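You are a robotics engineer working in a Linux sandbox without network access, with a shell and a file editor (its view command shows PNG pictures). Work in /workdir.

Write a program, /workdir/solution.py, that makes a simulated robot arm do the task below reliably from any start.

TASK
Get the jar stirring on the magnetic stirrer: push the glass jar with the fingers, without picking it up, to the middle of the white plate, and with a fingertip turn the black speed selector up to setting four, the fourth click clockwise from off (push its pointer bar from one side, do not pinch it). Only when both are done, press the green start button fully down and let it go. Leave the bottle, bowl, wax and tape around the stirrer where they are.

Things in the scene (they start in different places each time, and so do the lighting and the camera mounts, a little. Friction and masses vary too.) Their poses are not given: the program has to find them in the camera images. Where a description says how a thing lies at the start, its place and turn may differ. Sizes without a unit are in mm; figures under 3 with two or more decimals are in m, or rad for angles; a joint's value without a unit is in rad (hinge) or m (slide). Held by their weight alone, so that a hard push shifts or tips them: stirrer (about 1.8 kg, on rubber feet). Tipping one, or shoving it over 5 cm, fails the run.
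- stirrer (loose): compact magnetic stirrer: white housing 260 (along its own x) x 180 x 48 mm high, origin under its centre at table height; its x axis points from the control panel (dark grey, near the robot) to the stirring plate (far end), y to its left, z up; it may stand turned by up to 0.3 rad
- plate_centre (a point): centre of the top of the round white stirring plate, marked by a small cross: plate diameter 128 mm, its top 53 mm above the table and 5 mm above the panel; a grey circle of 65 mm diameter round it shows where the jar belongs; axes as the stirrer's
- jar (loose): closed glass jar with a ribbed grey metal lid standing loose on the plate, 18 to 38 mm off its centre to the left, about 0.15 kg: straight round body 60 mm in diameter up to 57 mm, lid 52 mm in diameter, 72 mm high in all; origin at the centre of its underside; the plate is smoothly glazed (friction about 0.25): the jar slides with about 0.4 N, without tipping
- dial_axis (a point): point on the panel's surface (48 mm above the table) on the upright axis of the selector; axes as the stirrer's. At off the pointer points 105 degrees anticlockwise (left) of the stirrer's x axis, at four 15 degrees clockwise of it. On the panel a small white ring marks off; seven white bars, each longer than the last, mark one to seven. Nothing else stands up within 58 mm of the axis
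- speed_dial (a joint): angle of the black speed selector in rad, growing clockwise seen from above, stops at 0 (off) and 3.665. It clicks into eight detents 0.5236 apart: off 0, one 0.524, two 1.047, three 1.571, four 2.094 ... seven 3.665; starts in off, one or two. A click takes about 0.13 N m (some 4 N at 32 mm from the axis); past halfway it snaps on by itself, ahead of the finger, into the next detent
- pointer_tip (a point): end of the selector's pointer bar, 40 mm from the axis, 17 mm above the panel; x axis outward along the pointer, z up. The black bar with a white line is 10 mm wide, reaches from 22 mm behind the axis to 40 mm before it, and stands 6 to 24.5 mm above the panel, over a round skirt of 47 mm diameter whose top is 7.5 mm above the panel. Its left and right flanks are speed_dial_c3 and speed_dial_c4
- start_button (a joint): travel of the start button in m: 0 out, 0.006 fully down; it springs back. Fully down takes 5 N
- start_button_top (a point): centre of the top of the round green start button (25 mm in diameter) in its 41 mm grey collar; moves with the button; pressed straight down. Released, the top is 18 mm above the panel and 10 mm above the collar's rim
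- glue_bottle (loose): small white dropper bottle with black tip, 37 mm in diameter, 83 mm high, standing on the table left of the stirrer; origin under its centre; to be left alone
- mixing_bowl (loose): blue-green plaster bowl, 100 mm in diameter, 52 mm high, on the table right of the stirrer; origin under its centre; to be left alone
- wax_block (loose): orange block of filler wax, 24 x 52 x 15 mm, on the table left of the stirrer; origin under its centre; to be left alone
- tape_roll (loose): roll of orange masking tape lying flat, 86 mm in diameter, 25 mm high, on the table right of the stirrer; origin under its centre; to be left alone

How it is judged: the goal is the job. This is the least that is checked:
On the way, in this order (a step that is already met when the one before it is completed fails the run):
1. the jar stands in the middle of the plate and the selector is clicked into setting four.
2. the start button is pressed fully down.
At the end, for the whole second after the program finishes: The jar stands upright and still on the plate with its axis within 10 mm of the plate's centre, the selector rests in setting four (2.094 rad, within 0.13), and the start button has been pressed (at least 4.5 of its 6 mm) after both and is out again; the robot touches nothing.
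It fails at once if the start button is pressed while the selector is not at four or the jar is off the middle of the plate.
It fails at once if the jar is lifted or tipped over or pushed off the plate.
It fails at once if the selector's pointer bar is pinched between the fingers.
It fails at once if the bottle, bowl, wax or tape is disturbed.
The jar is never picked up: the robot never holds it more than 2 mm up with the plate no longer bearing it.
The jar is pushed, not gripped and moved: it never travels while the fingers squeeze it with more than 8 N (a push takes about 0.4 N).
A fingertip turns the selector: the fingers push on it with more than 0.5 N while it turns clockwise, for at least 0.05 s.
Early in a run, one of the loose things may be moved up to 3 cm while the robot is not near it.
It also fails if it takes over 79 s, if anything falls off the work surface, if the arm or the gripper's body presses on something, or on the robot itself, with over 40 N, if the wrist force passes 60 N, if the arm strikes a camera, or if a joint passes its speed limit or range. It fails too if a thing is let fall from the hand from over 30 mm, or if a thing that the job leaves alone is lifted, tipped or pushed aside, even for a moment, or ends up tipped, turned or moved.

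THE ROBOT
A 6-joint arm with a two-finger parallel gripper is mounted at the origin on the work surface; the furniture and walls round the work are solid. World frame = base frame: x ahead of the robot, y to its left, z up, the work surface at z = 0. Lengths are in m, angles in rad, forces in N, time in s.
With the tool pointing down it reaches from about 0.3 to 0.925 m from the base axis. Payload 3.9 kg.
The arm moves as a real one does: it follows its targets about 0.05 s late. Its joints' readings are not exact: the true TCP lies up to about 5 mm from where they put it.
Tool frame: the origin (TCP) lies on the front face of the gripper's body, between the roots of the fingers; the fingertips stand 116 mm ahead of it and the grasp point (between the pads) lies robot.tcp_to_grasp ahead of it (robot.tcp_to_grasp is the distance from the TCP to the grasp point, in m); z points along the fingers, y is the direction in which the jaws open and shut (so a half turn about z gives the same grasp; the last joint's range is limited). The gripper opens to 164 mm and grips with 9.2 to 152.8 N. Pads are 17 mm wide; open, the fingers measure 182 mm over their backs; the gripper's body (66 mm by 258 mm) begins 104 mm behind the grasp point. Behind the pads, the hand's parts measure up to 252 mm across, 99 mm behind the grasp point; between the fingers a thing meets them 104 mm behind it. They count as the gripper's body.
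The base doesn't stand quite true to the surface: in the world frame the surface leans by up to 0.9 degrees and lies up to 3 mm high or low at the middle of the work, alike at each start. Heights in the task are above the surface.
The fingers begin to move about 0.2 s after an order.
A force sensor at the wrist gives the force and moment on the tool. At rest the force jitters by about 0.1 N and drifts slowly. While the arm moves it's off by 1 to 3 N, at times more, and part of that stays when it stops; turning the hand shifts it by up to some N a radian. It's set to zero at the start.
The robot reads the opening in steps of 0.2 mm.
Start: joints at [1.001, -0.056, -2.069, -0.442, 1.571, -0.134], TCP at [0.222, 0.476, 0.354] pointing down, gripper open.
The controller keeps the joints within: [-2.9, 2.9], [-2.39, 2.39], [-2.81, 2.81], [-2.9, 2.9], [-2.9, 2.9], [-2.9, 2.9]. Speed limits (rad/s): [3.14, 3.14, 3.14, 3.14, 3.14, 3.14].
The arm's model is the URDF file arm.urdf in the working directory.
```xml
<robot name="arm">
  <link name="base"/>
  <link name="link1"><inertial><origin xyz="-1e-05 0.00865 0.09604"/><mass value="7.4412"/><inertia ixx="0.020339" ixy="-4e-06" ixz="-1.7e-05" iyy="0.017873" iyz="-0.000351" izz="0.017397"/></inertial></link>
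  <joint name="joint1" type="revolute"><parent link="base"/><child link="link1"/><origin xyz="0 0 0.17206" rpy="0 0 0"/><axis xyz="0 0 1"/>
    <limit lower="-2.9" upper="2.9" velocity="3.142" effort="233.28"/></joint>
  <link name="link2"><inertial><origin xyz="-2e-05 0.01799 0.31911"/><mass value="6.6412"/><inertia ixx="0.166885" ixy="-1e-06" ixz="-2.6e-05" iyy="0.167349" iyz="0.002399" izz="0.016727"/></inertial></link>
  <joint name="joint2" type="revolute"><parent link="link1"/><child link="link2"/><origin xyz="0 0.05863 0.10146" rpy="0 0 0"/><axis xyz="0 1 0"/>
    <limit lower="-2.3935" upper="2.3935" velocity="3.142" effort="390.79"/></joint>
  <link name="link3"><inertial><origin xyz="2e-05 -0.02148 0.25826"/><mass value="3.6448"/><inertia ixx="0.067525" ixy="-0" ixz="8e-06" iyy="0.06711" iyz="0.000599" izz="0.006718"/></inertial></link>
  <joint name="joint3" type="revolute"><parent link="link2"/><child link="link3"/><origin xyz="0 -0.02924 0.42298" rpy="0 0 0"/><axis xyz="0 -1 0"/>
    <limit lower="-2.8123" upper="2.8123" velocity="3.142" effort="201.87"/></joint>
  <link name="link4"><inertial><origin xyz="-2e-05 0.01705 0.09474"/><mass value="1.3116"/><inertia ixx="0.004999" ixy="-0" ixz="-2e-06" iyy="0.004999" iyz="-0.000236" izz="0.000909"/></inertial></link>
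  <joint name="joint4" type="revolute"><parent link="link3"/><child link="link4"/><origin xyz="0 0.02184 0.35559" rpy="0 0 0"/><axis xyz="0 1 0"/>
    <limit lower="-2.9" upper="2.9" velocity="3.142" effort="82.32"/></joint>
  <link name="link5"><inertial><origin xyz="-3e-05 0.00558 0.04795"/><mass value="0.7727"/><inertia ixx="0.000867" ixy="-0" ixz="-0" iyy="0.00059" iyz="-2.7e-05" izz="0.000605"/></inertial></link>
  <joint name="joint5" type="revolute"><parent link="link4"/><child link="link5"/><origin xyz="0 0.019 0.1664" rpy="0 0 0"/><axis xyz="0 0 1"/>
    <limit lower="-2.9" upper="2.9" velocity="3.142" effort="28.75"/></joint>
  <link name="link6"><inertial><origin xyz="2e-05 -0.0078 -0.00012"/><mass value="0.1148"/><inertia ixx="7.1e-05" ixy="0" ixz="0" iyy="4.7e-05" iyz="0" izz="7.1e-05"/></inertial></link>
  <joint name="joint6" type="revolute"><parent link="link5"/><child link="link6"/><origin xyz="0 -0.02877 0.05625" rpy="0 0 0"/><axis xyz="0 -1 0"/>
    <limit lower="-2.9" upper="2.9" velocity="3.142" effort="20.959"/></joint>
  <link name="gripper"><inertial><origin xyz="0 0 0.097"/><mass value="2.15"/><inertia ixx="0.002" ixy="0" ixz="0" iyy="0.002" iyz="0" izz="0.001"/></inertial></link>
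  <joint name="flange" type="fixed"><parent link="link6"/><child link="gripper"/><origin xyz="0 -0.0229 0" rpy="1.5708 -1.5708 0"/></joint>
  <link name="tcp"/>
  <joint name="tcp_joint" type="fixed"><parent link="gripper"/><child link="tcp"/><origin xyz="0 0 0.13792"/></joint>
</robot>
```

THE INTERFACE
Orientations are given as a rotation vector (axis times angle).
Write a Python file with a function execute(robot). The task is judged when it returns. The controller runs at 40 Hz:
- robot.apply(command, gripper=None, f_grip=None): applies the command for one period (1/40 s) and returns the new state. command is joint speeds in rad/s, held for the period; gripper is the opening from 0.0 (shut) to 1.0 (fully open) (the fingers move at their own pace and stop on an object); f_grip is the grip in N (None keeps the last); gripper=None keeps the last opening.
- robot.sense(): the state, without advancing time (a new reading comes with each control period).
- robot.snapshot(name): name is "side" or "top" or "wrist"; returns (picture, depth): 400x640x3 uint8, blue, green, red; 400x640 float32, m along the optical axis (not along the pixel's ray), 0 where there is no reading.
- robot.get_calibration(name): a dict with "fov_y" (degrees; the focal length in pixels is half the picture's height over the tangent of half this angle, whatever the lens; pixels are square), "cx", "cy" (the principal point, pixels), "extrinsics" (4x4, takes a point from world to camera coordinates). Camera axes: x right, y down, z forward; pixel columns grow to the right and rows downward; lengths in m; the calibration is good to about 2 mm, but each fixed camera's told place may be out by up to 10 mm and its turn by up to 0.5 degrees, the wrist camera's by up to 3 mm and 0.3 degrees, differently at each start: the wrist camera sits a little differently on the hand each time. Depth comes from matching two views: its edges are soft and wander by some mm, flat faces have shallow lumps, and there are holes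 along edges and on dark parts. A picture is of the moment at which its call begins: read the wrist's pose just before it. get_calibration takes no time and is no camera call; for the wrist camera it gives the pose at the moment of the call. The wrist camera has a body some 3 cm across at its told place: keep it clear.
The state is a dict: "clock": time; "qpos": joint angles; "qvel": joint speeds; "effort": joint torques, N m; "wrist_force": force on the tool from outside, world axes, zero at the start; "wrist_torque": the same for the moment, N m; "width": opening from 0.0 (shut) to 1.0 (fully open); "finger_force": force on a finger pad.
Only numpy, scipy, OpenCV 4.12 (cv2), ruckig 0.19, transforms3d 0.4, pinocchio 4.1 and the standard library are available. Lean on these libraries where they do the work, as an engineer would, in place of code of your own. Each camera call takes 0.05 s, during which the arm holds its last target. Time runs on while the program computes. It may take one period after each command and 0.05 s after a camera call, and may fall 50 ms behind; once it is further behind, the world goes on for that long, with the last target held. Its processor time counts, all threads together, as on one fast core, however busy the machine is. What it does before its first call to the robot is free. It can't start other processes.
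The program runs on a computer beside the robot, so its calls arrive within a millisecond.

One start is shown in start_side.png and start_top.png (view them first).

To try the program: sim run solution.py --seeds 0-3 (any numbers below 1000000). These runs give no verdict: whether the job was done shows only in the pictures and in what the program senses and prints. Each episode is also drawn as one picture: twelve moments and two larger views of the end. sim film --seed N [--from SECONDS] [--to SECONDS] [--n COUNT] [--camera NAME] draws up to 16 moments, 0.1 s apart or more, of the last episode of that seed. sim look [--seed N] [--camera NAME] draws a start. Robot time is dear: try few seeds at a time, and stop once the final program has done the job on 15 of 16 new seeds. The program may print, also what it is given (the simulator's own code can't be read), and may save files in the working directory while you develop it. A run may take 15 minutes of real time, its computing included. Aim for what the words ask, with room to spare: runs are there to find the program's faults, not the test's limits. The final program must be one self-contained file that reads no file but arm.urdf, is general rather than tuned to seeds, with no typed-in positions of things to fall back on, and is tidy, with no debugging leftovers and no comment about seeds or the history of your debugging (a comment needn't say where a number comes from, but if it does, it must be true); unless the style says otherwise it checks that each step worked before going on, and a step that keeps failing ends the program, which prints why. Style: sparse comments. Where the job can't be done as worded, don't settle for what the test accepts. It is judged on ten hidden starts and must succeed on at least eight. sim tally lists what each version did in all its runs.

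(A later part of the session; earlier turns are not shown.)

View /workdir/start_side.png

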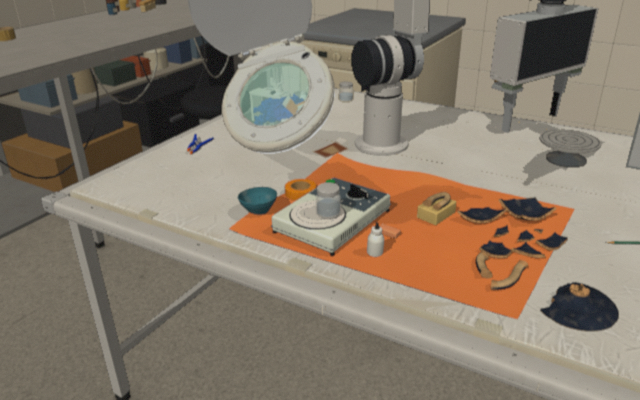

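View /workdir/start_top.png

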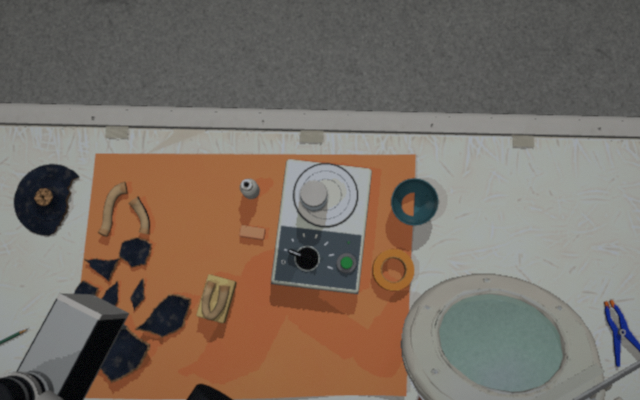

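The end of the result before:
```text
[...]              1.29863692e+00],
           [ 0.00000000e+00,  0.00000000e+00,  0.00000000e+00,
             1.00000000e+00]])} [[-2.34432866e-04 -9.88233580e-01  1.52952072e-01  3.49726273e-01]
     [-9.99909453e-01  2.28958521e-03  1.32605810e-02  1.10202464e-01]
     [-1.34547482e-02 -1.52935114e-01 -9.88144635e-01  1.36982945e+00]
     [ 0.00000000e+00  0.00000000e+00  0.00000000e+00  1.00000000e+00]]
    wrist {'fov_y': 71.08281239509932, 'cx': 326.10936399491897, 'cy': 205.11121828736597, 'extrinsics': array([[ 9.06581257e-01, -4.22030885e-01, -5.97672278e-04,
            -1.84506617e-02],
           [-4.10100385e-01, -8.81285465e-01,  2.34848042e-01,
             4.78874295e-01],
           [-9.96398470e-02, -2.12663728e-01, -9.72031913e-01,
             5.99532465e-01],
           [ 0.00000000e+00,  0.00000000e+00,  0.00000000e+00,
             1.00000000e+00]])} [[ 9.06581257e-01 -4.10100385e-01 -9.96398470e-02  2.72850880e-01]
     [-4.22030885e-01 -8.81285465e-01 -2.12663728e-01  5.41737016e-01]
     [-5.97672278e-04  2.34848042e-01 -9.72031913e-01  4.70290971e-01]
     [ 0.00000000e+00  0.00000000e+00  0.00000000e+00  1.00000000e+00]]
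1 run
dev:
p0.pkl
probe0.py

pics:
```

```bash
cd /workdir; cat > dev/v0.py <<'E'
import numpy as np, pickle, cv2, pinocchio as pin
np.set_printoptions(precision=4,suppress=True)
o=pickle.load(open('dev/p0.pkl','rb'))
m=pin.buildModelFromUrdf('arm.urdf');d=m.createData();pin.framesForwardKinematics(m,d,o['s']['qpos'])
T=d.oMf[m.getFrameId('tcp')].homogeneous;print(T)
print(np.linalg.inv(T)@np.linalg.inv(o['wrist'][0]['extrinsics']))
rows=[]
for n in ('side','top','wrist'):
    c,im,dp=o[n]
    f=200/np.tan(np.radians(c['fov_y'])/2);v,u=np.mgrid[:400,:640]
    P=np.stack([(u-c['cx'])/f*dp,(v-c['cy'])/f*dp,dp],-1);E=np.linalg.inv(c['extrinsics']);W=P@E[:3,:3].T+E[:3,3]
    z=cv2.applyColorMap(np.clip((W[...,2]+.02)/.17*255,0,255).astype(np.uint8),cv2.COLORMAP_TURBO);z[dp==0]=0
    rows.append(np.hstack([im,z]))
    if n!='wrist':
        k=(dp>0)&(W[...,2]>.15)&(W[...,1]<-.0)&(W[...,0]>.2)&(W[...,0]<1)&(W[...,1]>-.6)
        p=W[k]
        for y in np.arange(-.5,0,.05):
            q=p[(p[:,1]>y)&(p[:,1]<y+.05)]
            if len(q):print(n,round(y,2),len(q),q.min(0),q.max(0))
cv2.imwrite('dev/v.png',np.vstack(rows))
E
python3 dev/v0.py
```

View /workdir/dev/v.png

```text
[[ 0.4221  0.9065 -0.0006  0.2215]
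 [ 0.9065 -0.4221 -0.0009  0.4757]
 [-0.0011 -0.0002 -1.      0.3537]
 [ 0.      0.      0.      1.    ]]
[[ 0.0001 -0.9723 -0.2338  0.0814]
 [ 1.      0.0002 -0.0004  0.0187]
 [ 0.0004 -0.2338  0.9723 -0.1166]
 [ 0.      0.      0.      1.    ]]
side -0.5 73 [ 0.2036 -0.4949  0.3066] [ 0.3238 -0.4501  0.4473]
side -0.45 806 [ 0.2292 -0.4499  0.282 ] [ 0.3314 -0.4     0.4514]
side -0.4 1362 [ 0.2005 -0.4     0.151 ] [ 0.3377 -0.3501  0.452 ]
side -0.35 1860 [ 0.2001 -0.35    0.1501] [ 0.3611 -0.3     0.4518]
side -0.3 1637 [ 0.2    -0.3     0.1501] [ 0.369  -0.25    0.4523]
side -0.25 1134 [ 0.2001 -0.25    0.1503] [ 0.3644 -0.2     0.4527]
side -0.2 1172 [ 0.2002 -0.2     0.1501] [ 0.3693 -0.1501  0.299 ]
side -0.15 1159 [ 0.2002 -0.15    0.15  ] [ 0.3651 -0.1     0.297 ]
side -0.1 1170 [ 0.2013 -0.0999  0.15  ] [ 0.3557 -0.0501  0.2847]
side -0.05 77 [ 0.2476 -0.05    0.1678] [ 0.3015 -0.0436  0.2216]
top -0.45 5 [ 0.2321 -0.4121  0.1542] [ 0.2416 -0.4001  0.1787]
top -0.4 663 [ 0.2011 -0.3944  0.1505] [ 0.3509 -0.35    0.3248]
top -0.35 2783 [ 0.2    -0.35    0.1501] [ 0.3654 -0.3     0.3731]
top -0.3 3236 [ 0.2001 -0.3     0.15  ] [ 0.3799 -0.25    0.5505]
top -0.25 3245 [ 0.2001 -0.25    0.15  ] [ 0.3817 -0.2     0.5512]
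top -0.2 3196 [ 0.2    -0.2     0.1502] [ 0.3782 -0.15    0.2999]
top -0.15 3099 [ 0.2    -0.15    0.1502] [ 0.3727 -0.1     0.3003]
top -0.1 2827 [ 0.2001 -0.1     0.1503] [ 0.3564 -0.05    0.2873]
top -0.05 153 [ 0.2448 -0.05    0.1537] [ 0.3054 -0.0437  0.2299]
```

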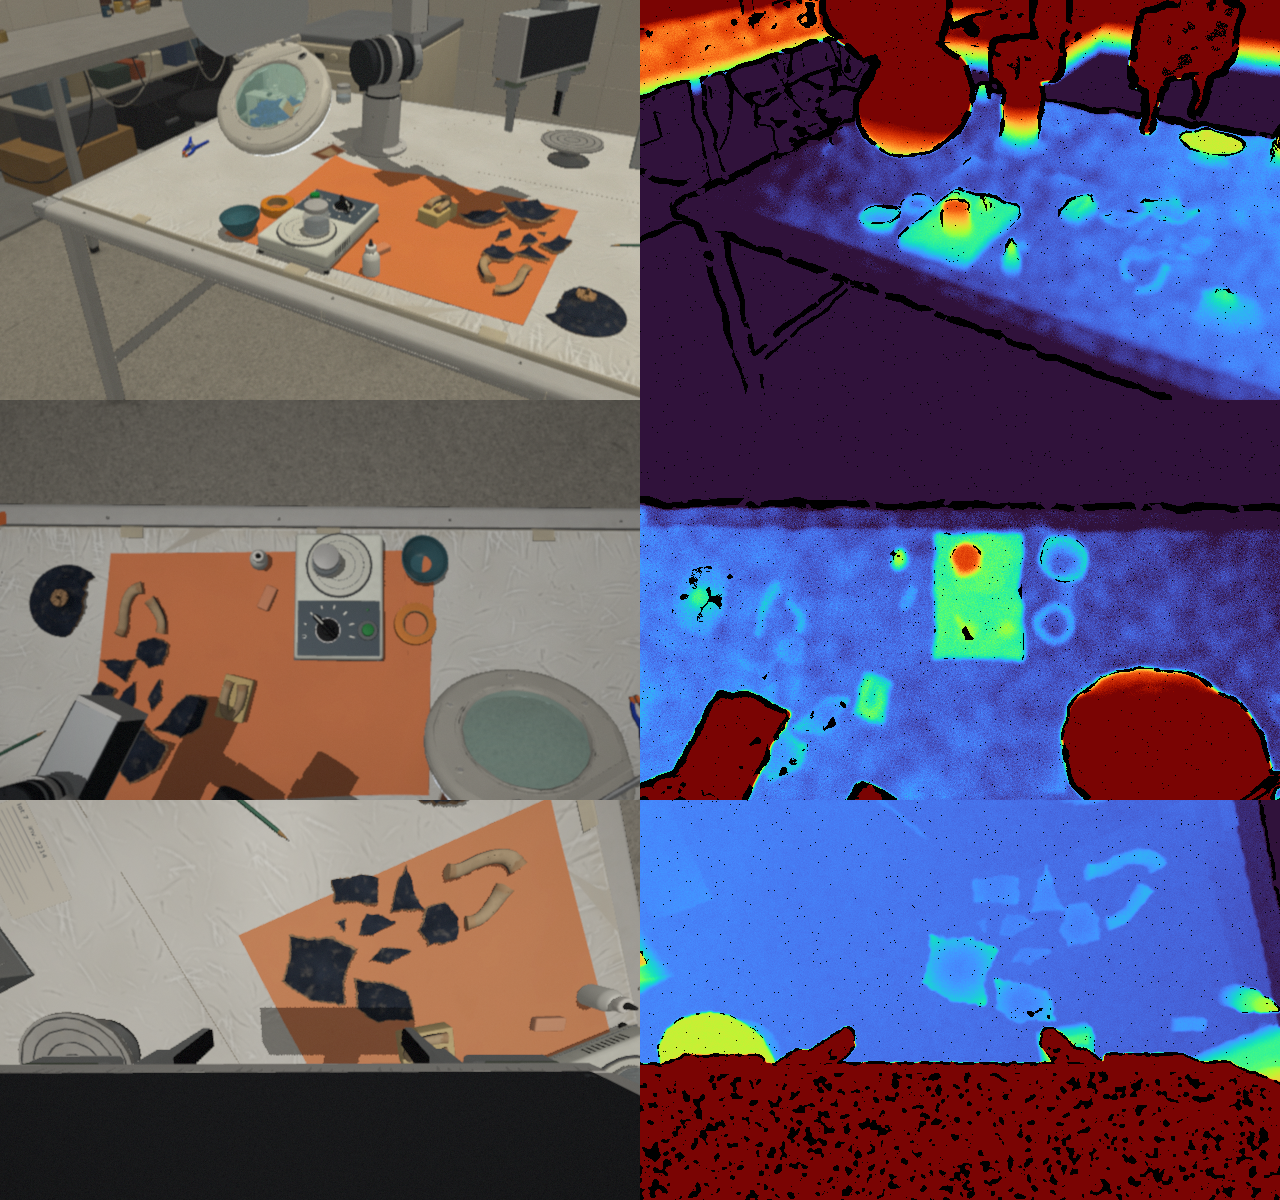

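```bash
cd /workdir; for s in 1 2 3 4 5 6 7 8; do sim look --seed $s --camera top; done; ls pics
```

```text
picture: /workdir/pics/look_1.png
picture: /workdir/pics/look_2.png
picture: /workdir/pics/look_3.png
picture: /workdir/pics/look_4.png
picture: /workdir/pics/look_5.png
picture: /workdir/pics/look_6.png
picture: /workdir/pics/look_7.png
picture: /workdir/pics/look_8.png
look_1.png
look_2.png
look_3.png
look_4.png
look_5.png
look_6.png
look_7.png
look_8.png
```

```bash
cd /workdir; python3 -c "
import cv2,numpy as np
a=[cv2.imread(f'pics/look_{i}.png') for i in range(1,9)];print(a[0].shape)
cv2.imwrite('dev/v.png',np.vstack([np.hstack(a[i:i+2]) for i in range(0,8,2)]))"
```

View /workdir/dev/v.png

```text
(400, 640, 3)
```

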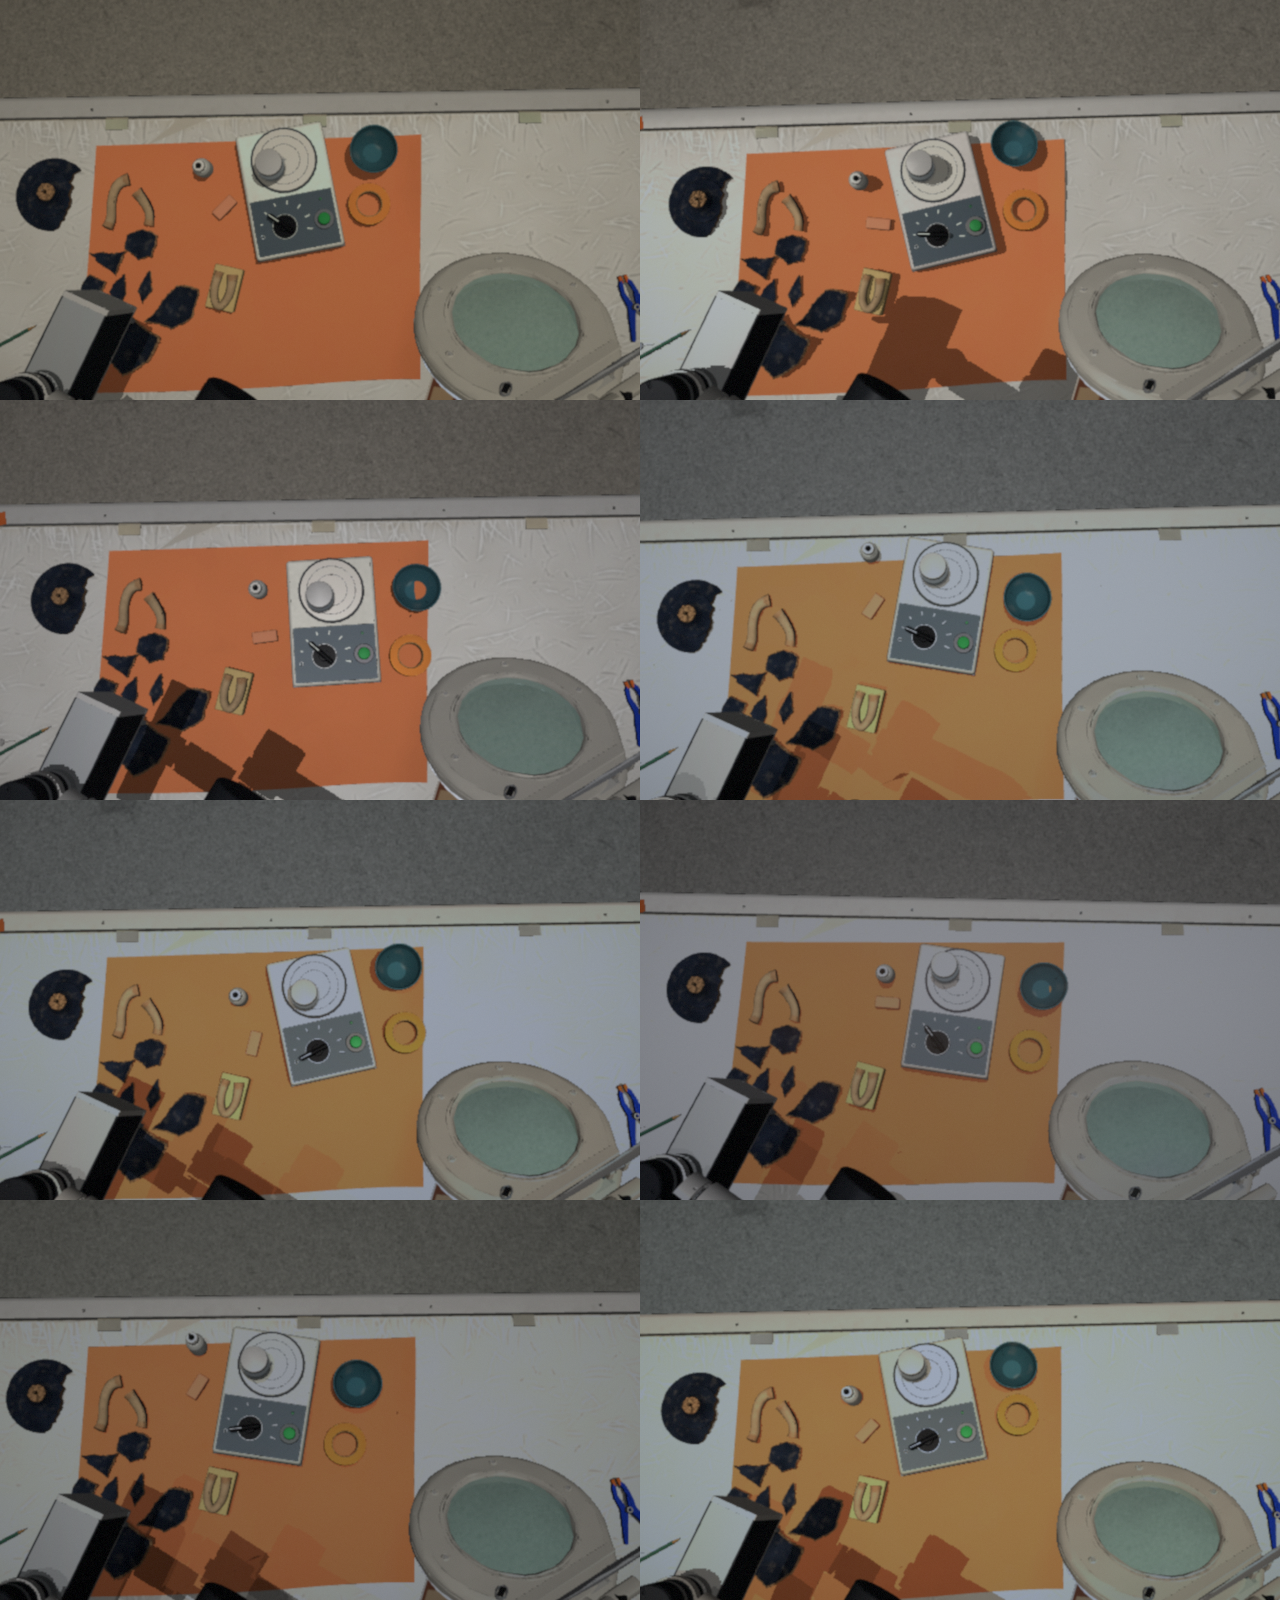

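```bash
cd /workdir; cat > dev/base.py <<'E'
import numpy as np, cv2, pinocchio as pin, pickle, time
from ruckig import Ruckig, InputParameter, Trajectory
DT=1/40; TIP=0.116
def rotz(a):
    c,s=np.cos(a),np.sin(a); return np.array([[c,-s,0],[s,c,0],[0,0,1.]])
class Arm:
    def __init__(s,robot):
        s.robot=robot; s.model=pin.buildModelFromUrdf('arm.urdf'); s.data=s.model.createData(); s.tcp=s.model.getFrameId('tcp')
        s.state=robot.sense(); s.q=s.state['qpos'].copy()
        T=s.fk(s.q); s.pose=np.r_[T.translation+TIP*T.rotation[:,2],np.arctan2(T.rotation[1,0],T.rotation[0,0])]
        s.log=[]
    def fk(s,q):
        pin.framesForwardKinematics(s.model,s.data,q); return s.data.oMf[s.tcp].copy()
    def ik(s,pose,q):
        R=rotz(pose[3])@np.diag([1.,-1,-1]); goal=pin.SE3(R,pose[:3]-TIP*R[:,2])
        for _ in range(20):
            e=pin.log6(s.fk(q).actInv(goal)).vector
            if np.linalg.norm(e)<1e-6: break
            q=q+np.linalg.solve(pin.computeFrameJacobian(s.model,s.data,q,s.tcp),e)
        return q
    def step(s,pose,g=None):
        q=s.ik(pose,s.q); s.state=s.robot.apply((q-s.q)/DT,gripper=g); s.q=q; s.pose=np.array(pose)
        s.log.append((s.state,q))
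    def move(s,goal,v=.3,g=None):
        goal=np.array(goal); a=s.pose.copy(); d=goal-a
        L=max(np.linalg.norm(d[:3])/v,abs(d[3])/1.3,1e-6)
        i=InputParameter(1); i.current_position=[0];i.target_position=[L];i.max_velocity=[1];i.max_acceleration=[3];i.max_jerk=[20]
        t=Trajectory(1);Ruckig(1).calculate(i,t)
        for k in np.arange(DT,t.duration+DT,DT):
            s.step(a+d*t.at_time(min(k,t.duration))[0][0]/L,g)
    def wait(s,t,g=None):
        for _ in range(int(t/DT)): s.step(s.pose,g)
def cloud(c,dp):
    f=200/np.tan(np.radians(c['fov_y'])/2);v,u=np.mgrid[:400,:640]
    P=np.stack([(u-c['cx'])/f*dp,(v-c['cy'])/f*dp,dp],-1);E=np.linalg.inv(c['extrinsics']);return P@E[:3,:3].T+E[:3,3]
def coarse(c,dp):
    W=cloud(c,dp); m=((dp>0)&(W[...,2]>.028)&(W[...,2]<.14)).astype(np.uint8)
    m=cv2.morphologyEx(m,cv2.MORPH_CLOSE,np.ones((5,5)));m=cv2.morphologyEx(m,cv2.MORPH_OPEN,np.ones((9,9)))
    n,l,st,_=cv2.connectedComponentsWithStats(m); best=None
    for i in range(1,n):
        p=W[(l==i)&(dp>0)][:,:2].astype(np.float32)
        if len(p)<1000: continue
        (x,y),(a,b),t=cv2.minAreaRect(p); t=np.radians(t)+(np.pi/2 if b>a else 0); t=(t+np.pi/2)%np.pi-np.pi/2
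        e=abs(max(a,b)-.26)+abs(min(a,b)-.18)
        if best is None or e<best[0]: best=(e,x,y,t)
    return best
E
cat dev/base.py > dev/probe1.py; cat >> dev/probe1.py <<'E'
def execute(robot):
    arm=Arm(robot); out=[]
    def snap(n,tag):
        c=robot.get_calibration(n); s=robot.sense(); im,d=robot.snapshot(n); out.append(dict(n=n,tag=tag,c=c,im=im,d=d,s=s,T=arm.fk(s['qpos']).homogeneous)); return c,d
    e,x,y,t=coarse(*snap('top','top')); print(e,x,y,t)
    R=rotz(t); o=np.array([x,y,0])
    arm.move([*(o+R@[0,.08,.24]),t-np.pi/2],g=0.0); arm.wait(.4); snap('wrist','hi'); snap('side','hi')
    arm.move([*(o+R@[0,.08,.165]),t-np.pi/2]); arm.wait(.4); snap('wrist','lo');snap('wrist','lo2');snap('side','lo')
    arm.wait(1.,g=.18); snap('wrist','gap')
    arm.move([*(o+R@[-.08,0,.165]),t],g=0); arm.wait(.6); snap('wrist','yaw0');snap('side','yaw0')
    arm.move([*(o+R@[-.07,.1,.11]),t-np.pi/2],g=0); arm.wait(.6); snap('wrist','panel')
    pickle.dump((out,arm.log),open(f'/workdir/dev/p1_{int(x*1e4)}.pkl','wb'))
E
sim run dev/probe1.py --seeds 2,6 || sim run dev/probe1.py --seeds 5-6; ls dev
```

```text
seed 2: ran (11.75 s, 0.45 s of it while the program computed)
  peaks (forces smoothed over 0.04 s; joint_speed as a share of its limit): {'wrist_N': 2.23, 'joint_speed': 0.47}
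  printed:
    0.024546799659729 0.5448523163795471 0.17993217706680298 0.23930349962368203
seed 6: ran (11.87 s, 0.3 s of it while the program computed)
  peaks (forces smoothed over 0.04 s; joint_speed as a share of its limit): {'wrist_N': 2.22, 'joint_speed': 0.47}
  printed:
    0.02745231747627258 0.5133772492408752 0.1376992166042328 -0.1191369108388578
seed 2 drawn, picture: /workdir/pics/film_3_2.png
seed 6 drawn, picture: /workdir/pics/film_3_6.png
2 run
base.py
p0.pkl
p1_5133.pkl
p1_5448.pkl
probe0.py
probe1.py
v.png
v0.py
```

```bash
cd /workdir; cat > dev/v1.py <<'E'
import sys;sys.path.insert(0,'dev')
from base import *
np.set_printoptions(precision=4,suppress=True,linewidth=150)
out,log=pickle.load(open(sys.argv[1],'rb'))
rows=[]
for o in out:
    if o['n']!='wrist' or o['tag']=='lo2':continue
    W=cloud(o['c'],o['d'])
    z=cv2.applyColorMap(np.clip((W[...,2]-.03)/.1*255,0,255).astype(np.uint8),cv2.COLORMAP_TURBO);z[o['d']==0]=0
    rows.append(np.hstack([o['im'],z])[:275])
    print(o['tag'],(np.linalg.inv(o['T'])@np.linalg.inv(o['c']['extrinsics']))[:3].ravel(), o['s']['wrist_force'])
cv2.imwrite('dev/v.png',np.vstack(rows))
e=np.array([s['qpos']-q for s,q in log]);print(e[::20]);
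E
python3 dev/v1.py dev/p1_5448.pkl
```

View /workdir/dev/v.png

View /workdir/pics/film_3_2.png

```text
hi [ 0.0001 -0.9723 -0.2338  0.0815  1.      0.0002 -0.0004  0.0187  0.0004 -0.2338  0.9723 -0.1166] [-0.3684 -0.2841 -0.2549]
lo [ 0.0001 -0.9723 -0.2338  0.0814  1.      0.0002 -0.0004  0.0187  0.0005 -0.2338  0.9723 -0.1166] [-0.1954 -0.0517  0.6345]
gap [ 0.0001 -0.9723 -0.2338  0.0814  1.      0.0002 -0.0004  0.0187  0.0005 -0.2338  0.9723 -0.1167] [-0.0083 -0.0913  0.7033]
yaw0 [ 0.0001 -0.9723 -0.2338  0.0814  1.      0.0002 -0.0004  0.0186  0.0005 -0.2338  0.9723 -0.1166] [-0.038  -0.0564 -0.067 ]
panel [ 0.0001 -0.9723 -0.2338  0.0814  1.      0.0002 -0.0004  0.0187  0.0004 -0.2338  0.9723 -0.1166] [-0.3672 -0.3978 -0.4323]
[[-0.      0.0005  0.0013  0.0019  0.     -0.0001]
 [ 0.0175  0.0018  0.0025 -0.0018  0.     -0.0399]
 [ 0.0167 -0.0039 -0.0035 -0.0013  0.     -0.0405]
 [ 0.0152 -0.0077 -0.0073 -0.0002  0.     -0.042 ]
 [ 0.0117 -0.0095 -0.0099 -0.0022 -0.     -0.0393]
 [-0.     -0.0008 -0.0002 -0.0007  0.     -0.0001]
 [ 0.     -0.006   0.0121  0.0144  0.     -0.    ]
 [ 0.      0.0002  0.0015  0.0014  0.     -0.    ]
 [ 0.      0.0002  0.0007 -0.0004 -0.     -0.    ]
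 [ 0.     -0.0001  0.0006 -0.0004  0.     -0.    ]
 [ 0.0002  0.0002  0.0009 -0.0004  0.      0.0019]
 [ 0.005   0.0073  0.0095  0.0011  0.      0.0622]
 [ 0.0056  0.0073  0.0087  0.0002  0.      0.0629]
 [ 0.0012  0.001   0.002  -0.0007 -0.      0.0137]
 [ 0.     -0.0003  0.0006 -0.0007  0.      0.0001]
 [-0.0057 -0.0043  0.0019  0.0047 -0.     -0.0386]
 [-0.0086 -0.0073  0.0015  0.0076  0.     -0.0646]
 [-0.0079 -0.0077 -0.0014  0.0067 -0.     -0.0613]
 [-0.0007 -0.0004 -0.0003 -0.0001  0.     -0.0004]]
```

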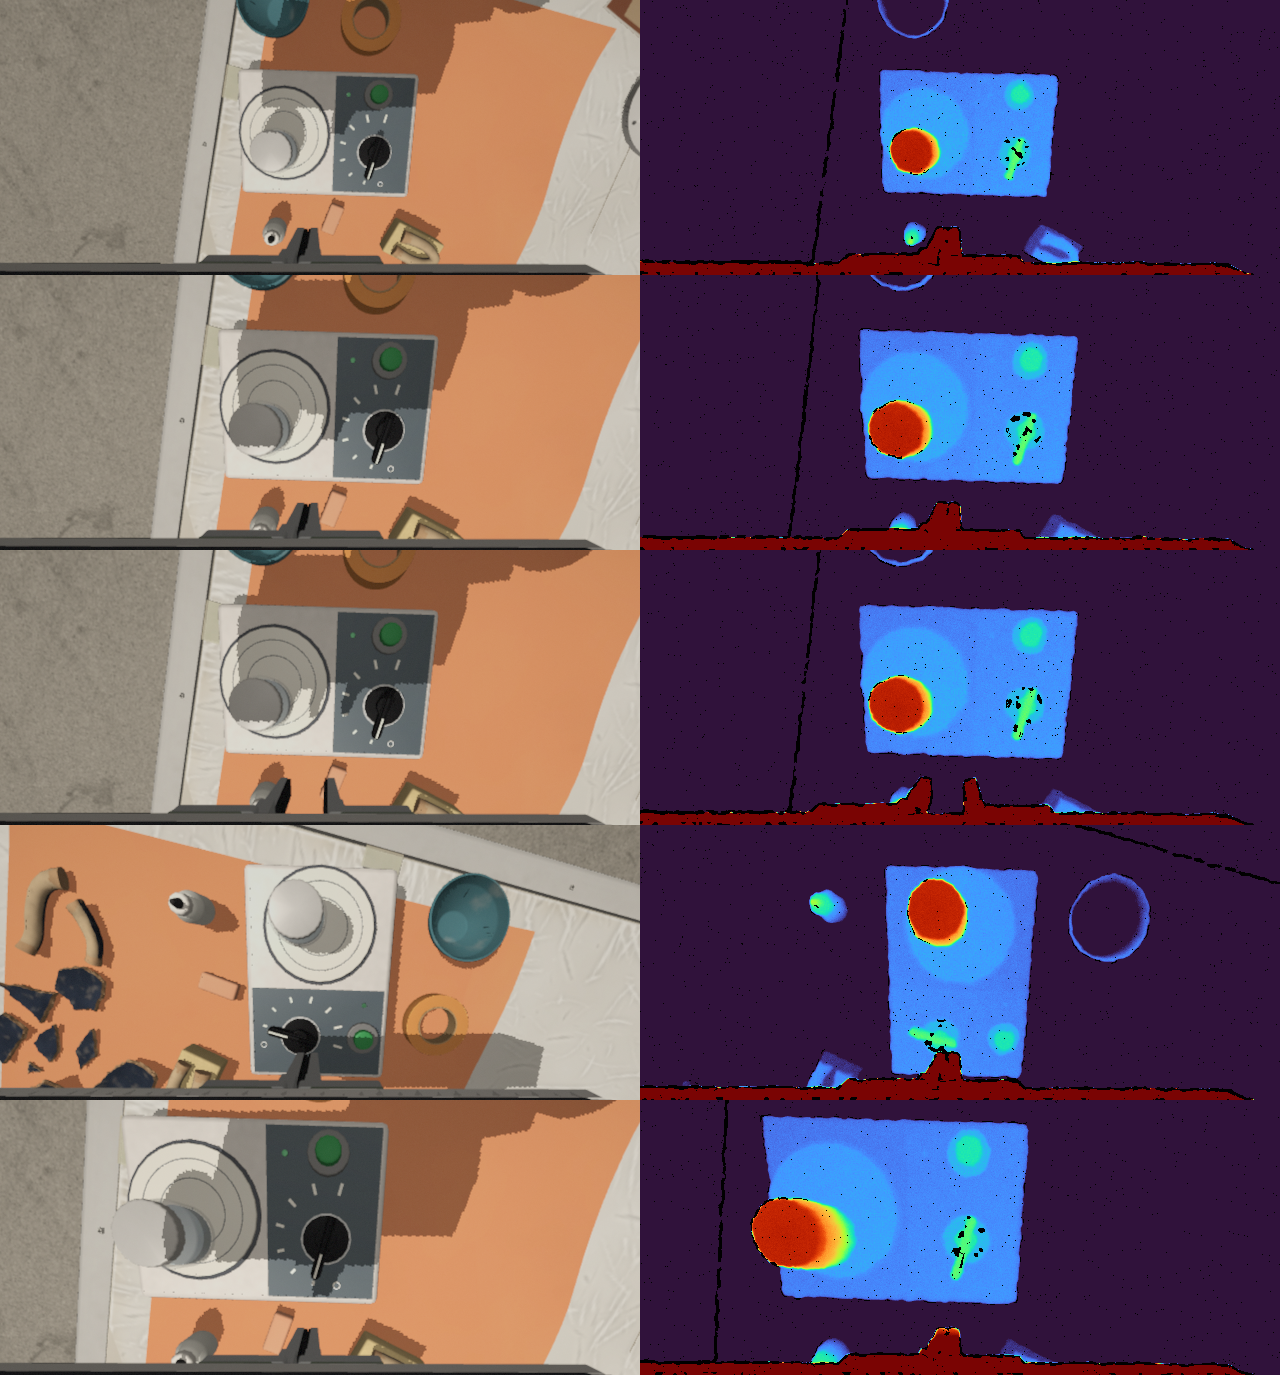

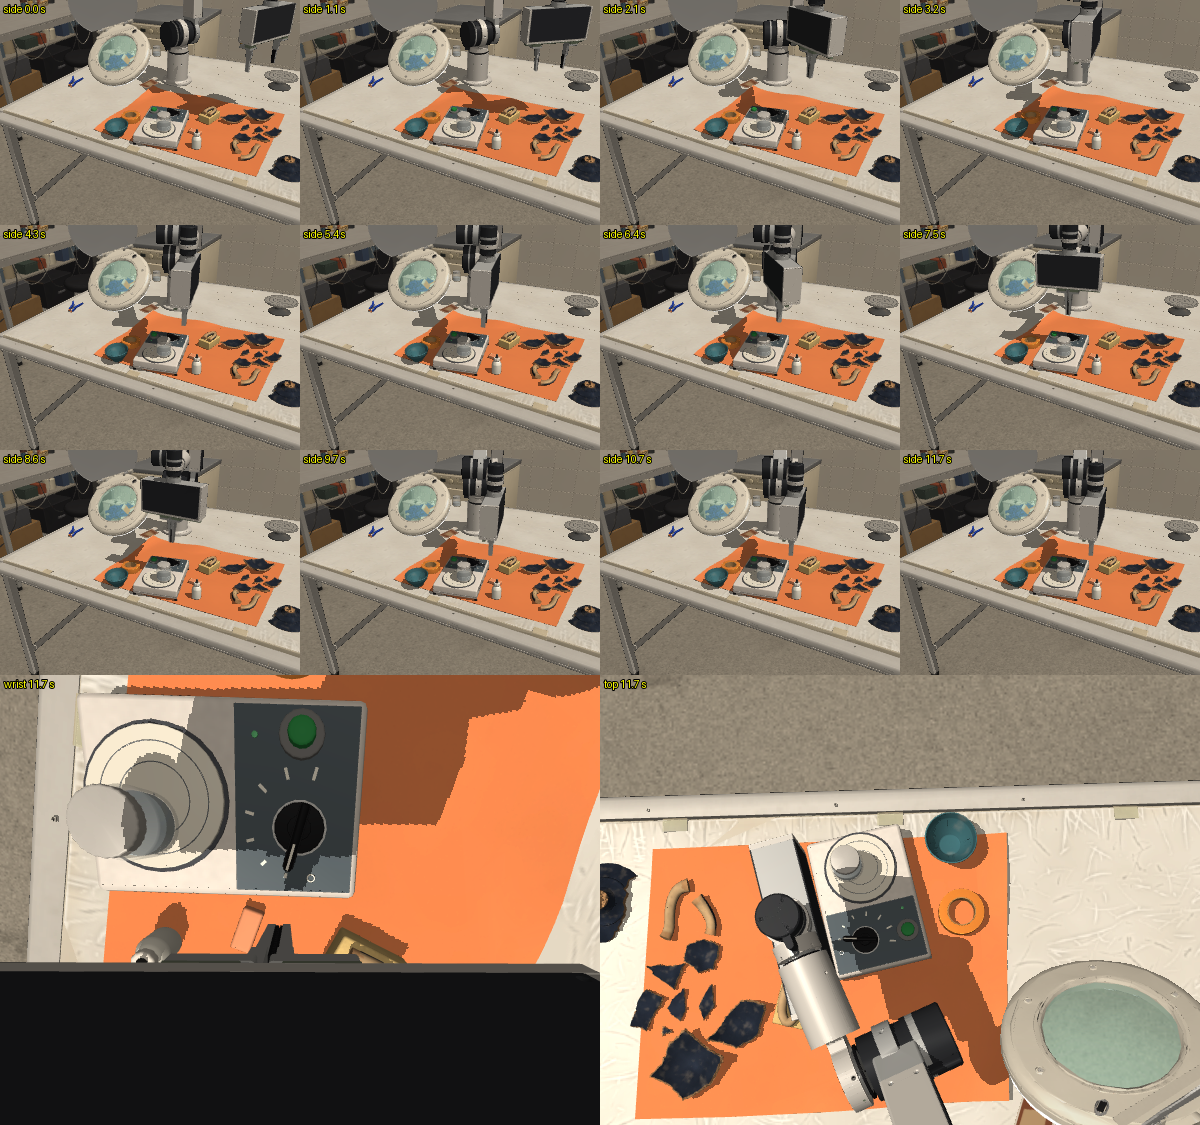

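```bash
cd /workdir; cat > dev/v2.py <<'E'
import sys;sys.path.insert(0,'dev')
from base import *
np.set_printoptions(precision=1,suppress=True,linewidth=150)
rows=[]
for fn in ('dev/p1_5448.pkl','dev/p1_5133.pkl'):
    out,log=pickle.load(open(fn,'rb'))
    row=[]
    for o in out:
        if o['n']!='wrist' or o['tag'] not in('lo','gap','panel'):continue
        W=cloud(o['c'],o['d']);Ti=np.linalg.inv(o['T']);P=(W@Ti[:3,:3].T+Ti[:3,3])*1000
        print(o['tag'],o['s']['width']*164)
        k=(o['d']>0)&(P[...,2]<130)&(abs(P[...,1])<50)&(abs(P[...,0])<25)
        p=P[k]
        for z in range(50,130,8):
            q=p[(p[:,2]>z)&(p[:,2]<=z+8)]
            if len(q)>3:print(z,len(q),'x',np.percentile(q[:,0],[5,50,95]),'y',np.percentile(q[:,1],[1,50,99]))
        im=cv2.resize(o['im'][215:270,270:350],None,fx=6,fy=6,interpolation=cv2.INTER_CUBIC)
        im=(255*(im/255.)**.6).astype(np.uint8)
        c=o['c'];f=200/np.tan(np.radians(c['fov_y'])/2);w=o['s']['width']*.082
        for x in(-.0085,.0085):
          for y in(-w-.009,-w,w,w+.009):
            for z in (.116,):
              X=c['extrinsics']@o['T']@[x,y,z,1];u=X[0]/X[2]*f+c['cx'];v=X[1]/X[2]*f+c['cy']
              cv2.circle(im,(int((u-270+.5)*6),int((v-215+.5)*6)),2,(0,0,255),-1)
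        z=cv2.applyColorMap(np.clip((o['d'][215:270,270:350]-.17)/.1*255,0,255).astype(np.uint8),cv2.COLORMAP_TURBO)
        row.append(np.vstack([im,cv2.resize(z,None,fx=6,fy=6,interpolation=0)]))
    rows.append(np.hstack(row))
cv2.imwrite('dev/v.png',np.vstack(rows))
o=pickle.load(open('dev/p0.pkl','rb'))
a=cv2.resize(o['side'][1][40:150,480:620],None,fx=5,fy=5,interpolation=cv2.INTER_CUBIC)
b=[cv2.resize(x['im'][100:210,300:440],None,fx=5,fy=5,interpolation=cv2.INTER_CUBIC) for x in out if x['n']=='side']
cv2.imwrite('dev/w.png',np.vstack([np.hstack([a,b[0]]),np.hstack(b[1:])]))
E
python3 dev/v2.py
```

View /workdir/dev/v.png

View /workdir/dev/w.png

```text
lo 0.4978178715104229
50 111 x [ 4.6 10.  11.2] y [-26.8  -0.2  47.6]
58 70 x [3.6 6.6 9.2] y [-18.8   0.4  13.8]
66 77 x [3.5 4.7 6.6] y [-7.7  1.1 13. ]
74 114 x [3.6 4.7 6. ] y [-10.2   2.1  12.6]
82 111 x [3.5 4.9 5.9] y [-8.5  2.1 12.5]
90 85 x [2.9 5.2 5.9] y [-8.3  2.3 13.6]
98 74 x [-2.5  5.3  5.9] y [-9.6  0.9 12.7]
106 47 x [2.1 4.9 6. ] y [-10.7   0.9  10.8]
114 15 x [0.3 3.3 4.5] y [-9.1  3.3 11.3]
122 11 x [-13.8   0.9   2.2] y [-46.1  -6.8  11.3]
gap 29.620163354870165
50 132 x [ 3.2  9.2 10.6] y [-32.4 -13.3  41.8]
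58 99 x [0.3 5.5 8.5] y [-29.4 -12.6  28.9]
66 111 x [-3.7  5.1  5.9] y [-28.5 -12.5  27. ]
74 146 x [-5.7  5.   5.7] y [-32.2 -12.2  27.5]
82 124 x [-4.6  5.   5.8] y [-25.4 -12.4  27.7]
90 105 x [-7.8  4.5  5.4] y [-25.2 -12.3  30.3]
98 94 x [-11.6   4.4   5.4] y [-33.9 -12.8  27.6]
106 47 x [-4.   4.3  5.4] y [-26.5 -13.2  26.7]
114 20 x [-18.6  -0.5   3.8] y [-23.4 -13.6  25.3]
122 9 x [-12.4  -0.5   0.8] y [-24.2 -14.4  26.5]
panel 0.4978178715104229
50 110 x [ 4.8 10.  11.2] y [-10.5  -0.9  29.5]
58 59 x [3.8 6.  9.2] y [-12.7   1.4  13.8]
66 80 x [3.5 5.1 6.6] y [-9.2  1.3 13.6]
74 124 x [3.3 5.  6. ] y [-13.5   1.6  12.6]
82 107 x [3.3 5.  6. ] y [-11.    1.8  12.4]
90 98 x [0.  5.1 6.1] y [-18.2   2.5  12.9]
98 62 x [0.4 5.3 6. ] y [-11.    0.7  12. ]
106 47 x [-7.8  5.2  5.9] y [-21.    2.2  11.3]
114 19 x [-2.9  2.5  4.4] y [-9.7  3.4 12.3]
122 13 x [-12.5   0.4   2.4] y [-22.   -3.2  12.1]
lo 0.4978178715104229
50 95 x [ 7.2 10.9 12.6] y [-25.3  -0.   17. ]
58 71 x [ 5.9  7.8 10. ] y [-31.    1.1  24.1]
66 87 x [5.8 6.9 7.6] y [-9.1  1.5 35.1]
74 114 x [4.1 6.7 7.4] y [-13.7   1.2  14. ]
82 88 x [5.3 6.9 7.8] y [-14.    4.7  12.5]
90 77 x [4.1 7.  7.8] y [-22.2   3.3  11.6]
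98 59 x [4.  6.4 7.4] y [-12.7   1.8  11.1]
106 32 x [0.7 5.4 7. ] y [-32.2  -0.2  10.6]
114 10 x [-18.8   3.3   5.2] y [-42.9   4.4  10.2]
122 10 x [-14.4  -3.6   2.4] y [-40.6  -3.2  11.1]
gap 29.620163354870165
50 131 x [ 2.9  8.1 12.3] y [-25.3 -12.8  36.2]
58 75 x [-0.2  6.4  9.6] y [-27.9 -12.4  27.8]
66 117 x [-1.5  6.5  7.9] y [-22.  -12.6  27.1]
74 136 x [-3.7  6.4  7.3] y [-23.6 -12.4  27.4]
82 115 x [-7.3  6.5  7. ] y [-23.5 -12.3  28.3]
90 96 x [-6.7  6.3  7.1] y [-25.7 -12.3  28. ]
98 88 x [-16.9   5.9   7.2] y [-24.5 -12.9  28.5]
106 47 x [-8.2  5.7  6.8] y [-25.7 -12.8  28.4]
114 26 x [-12.5   3.3   5.5] y [-30.8 -15.5  25.3]
122 9 x [-18.3  -1.2   1.4] y [-25.1 -14.6  26.6]
panel 0.4978178715104229
50 81 x [ 7.3 10.8 12.1] y [-13.   -0.4  14.7]
58 66 x [6.  7.7 9.7] y [-11.6   0.7  15.1]
66 107 x [5.5 6.9 7.5] y [-10.8   0.5  14.2]
74 115 x [4.  6.7 7.7] y [-10.    2.5  47.1]
82 83 x [3.8 7.  7.7] y [-10.1   0.3  12.7]
90 59 x [0.7 6.9 7.4] y [-11.9   5.7  13.4]
98 47 x [3.9 6.8 7.3] y [-7.6  5.3 11.6]
106 37 x [1.2 5.9 7. ] y [-6.7  1.6 14.3]
114 10 x [-6.7  3.2  5.6] y [-5.1  7.2 12.1]
122 12 x [-0.8  2.1  2.6] y [-4.3  2.5 10.9]
```

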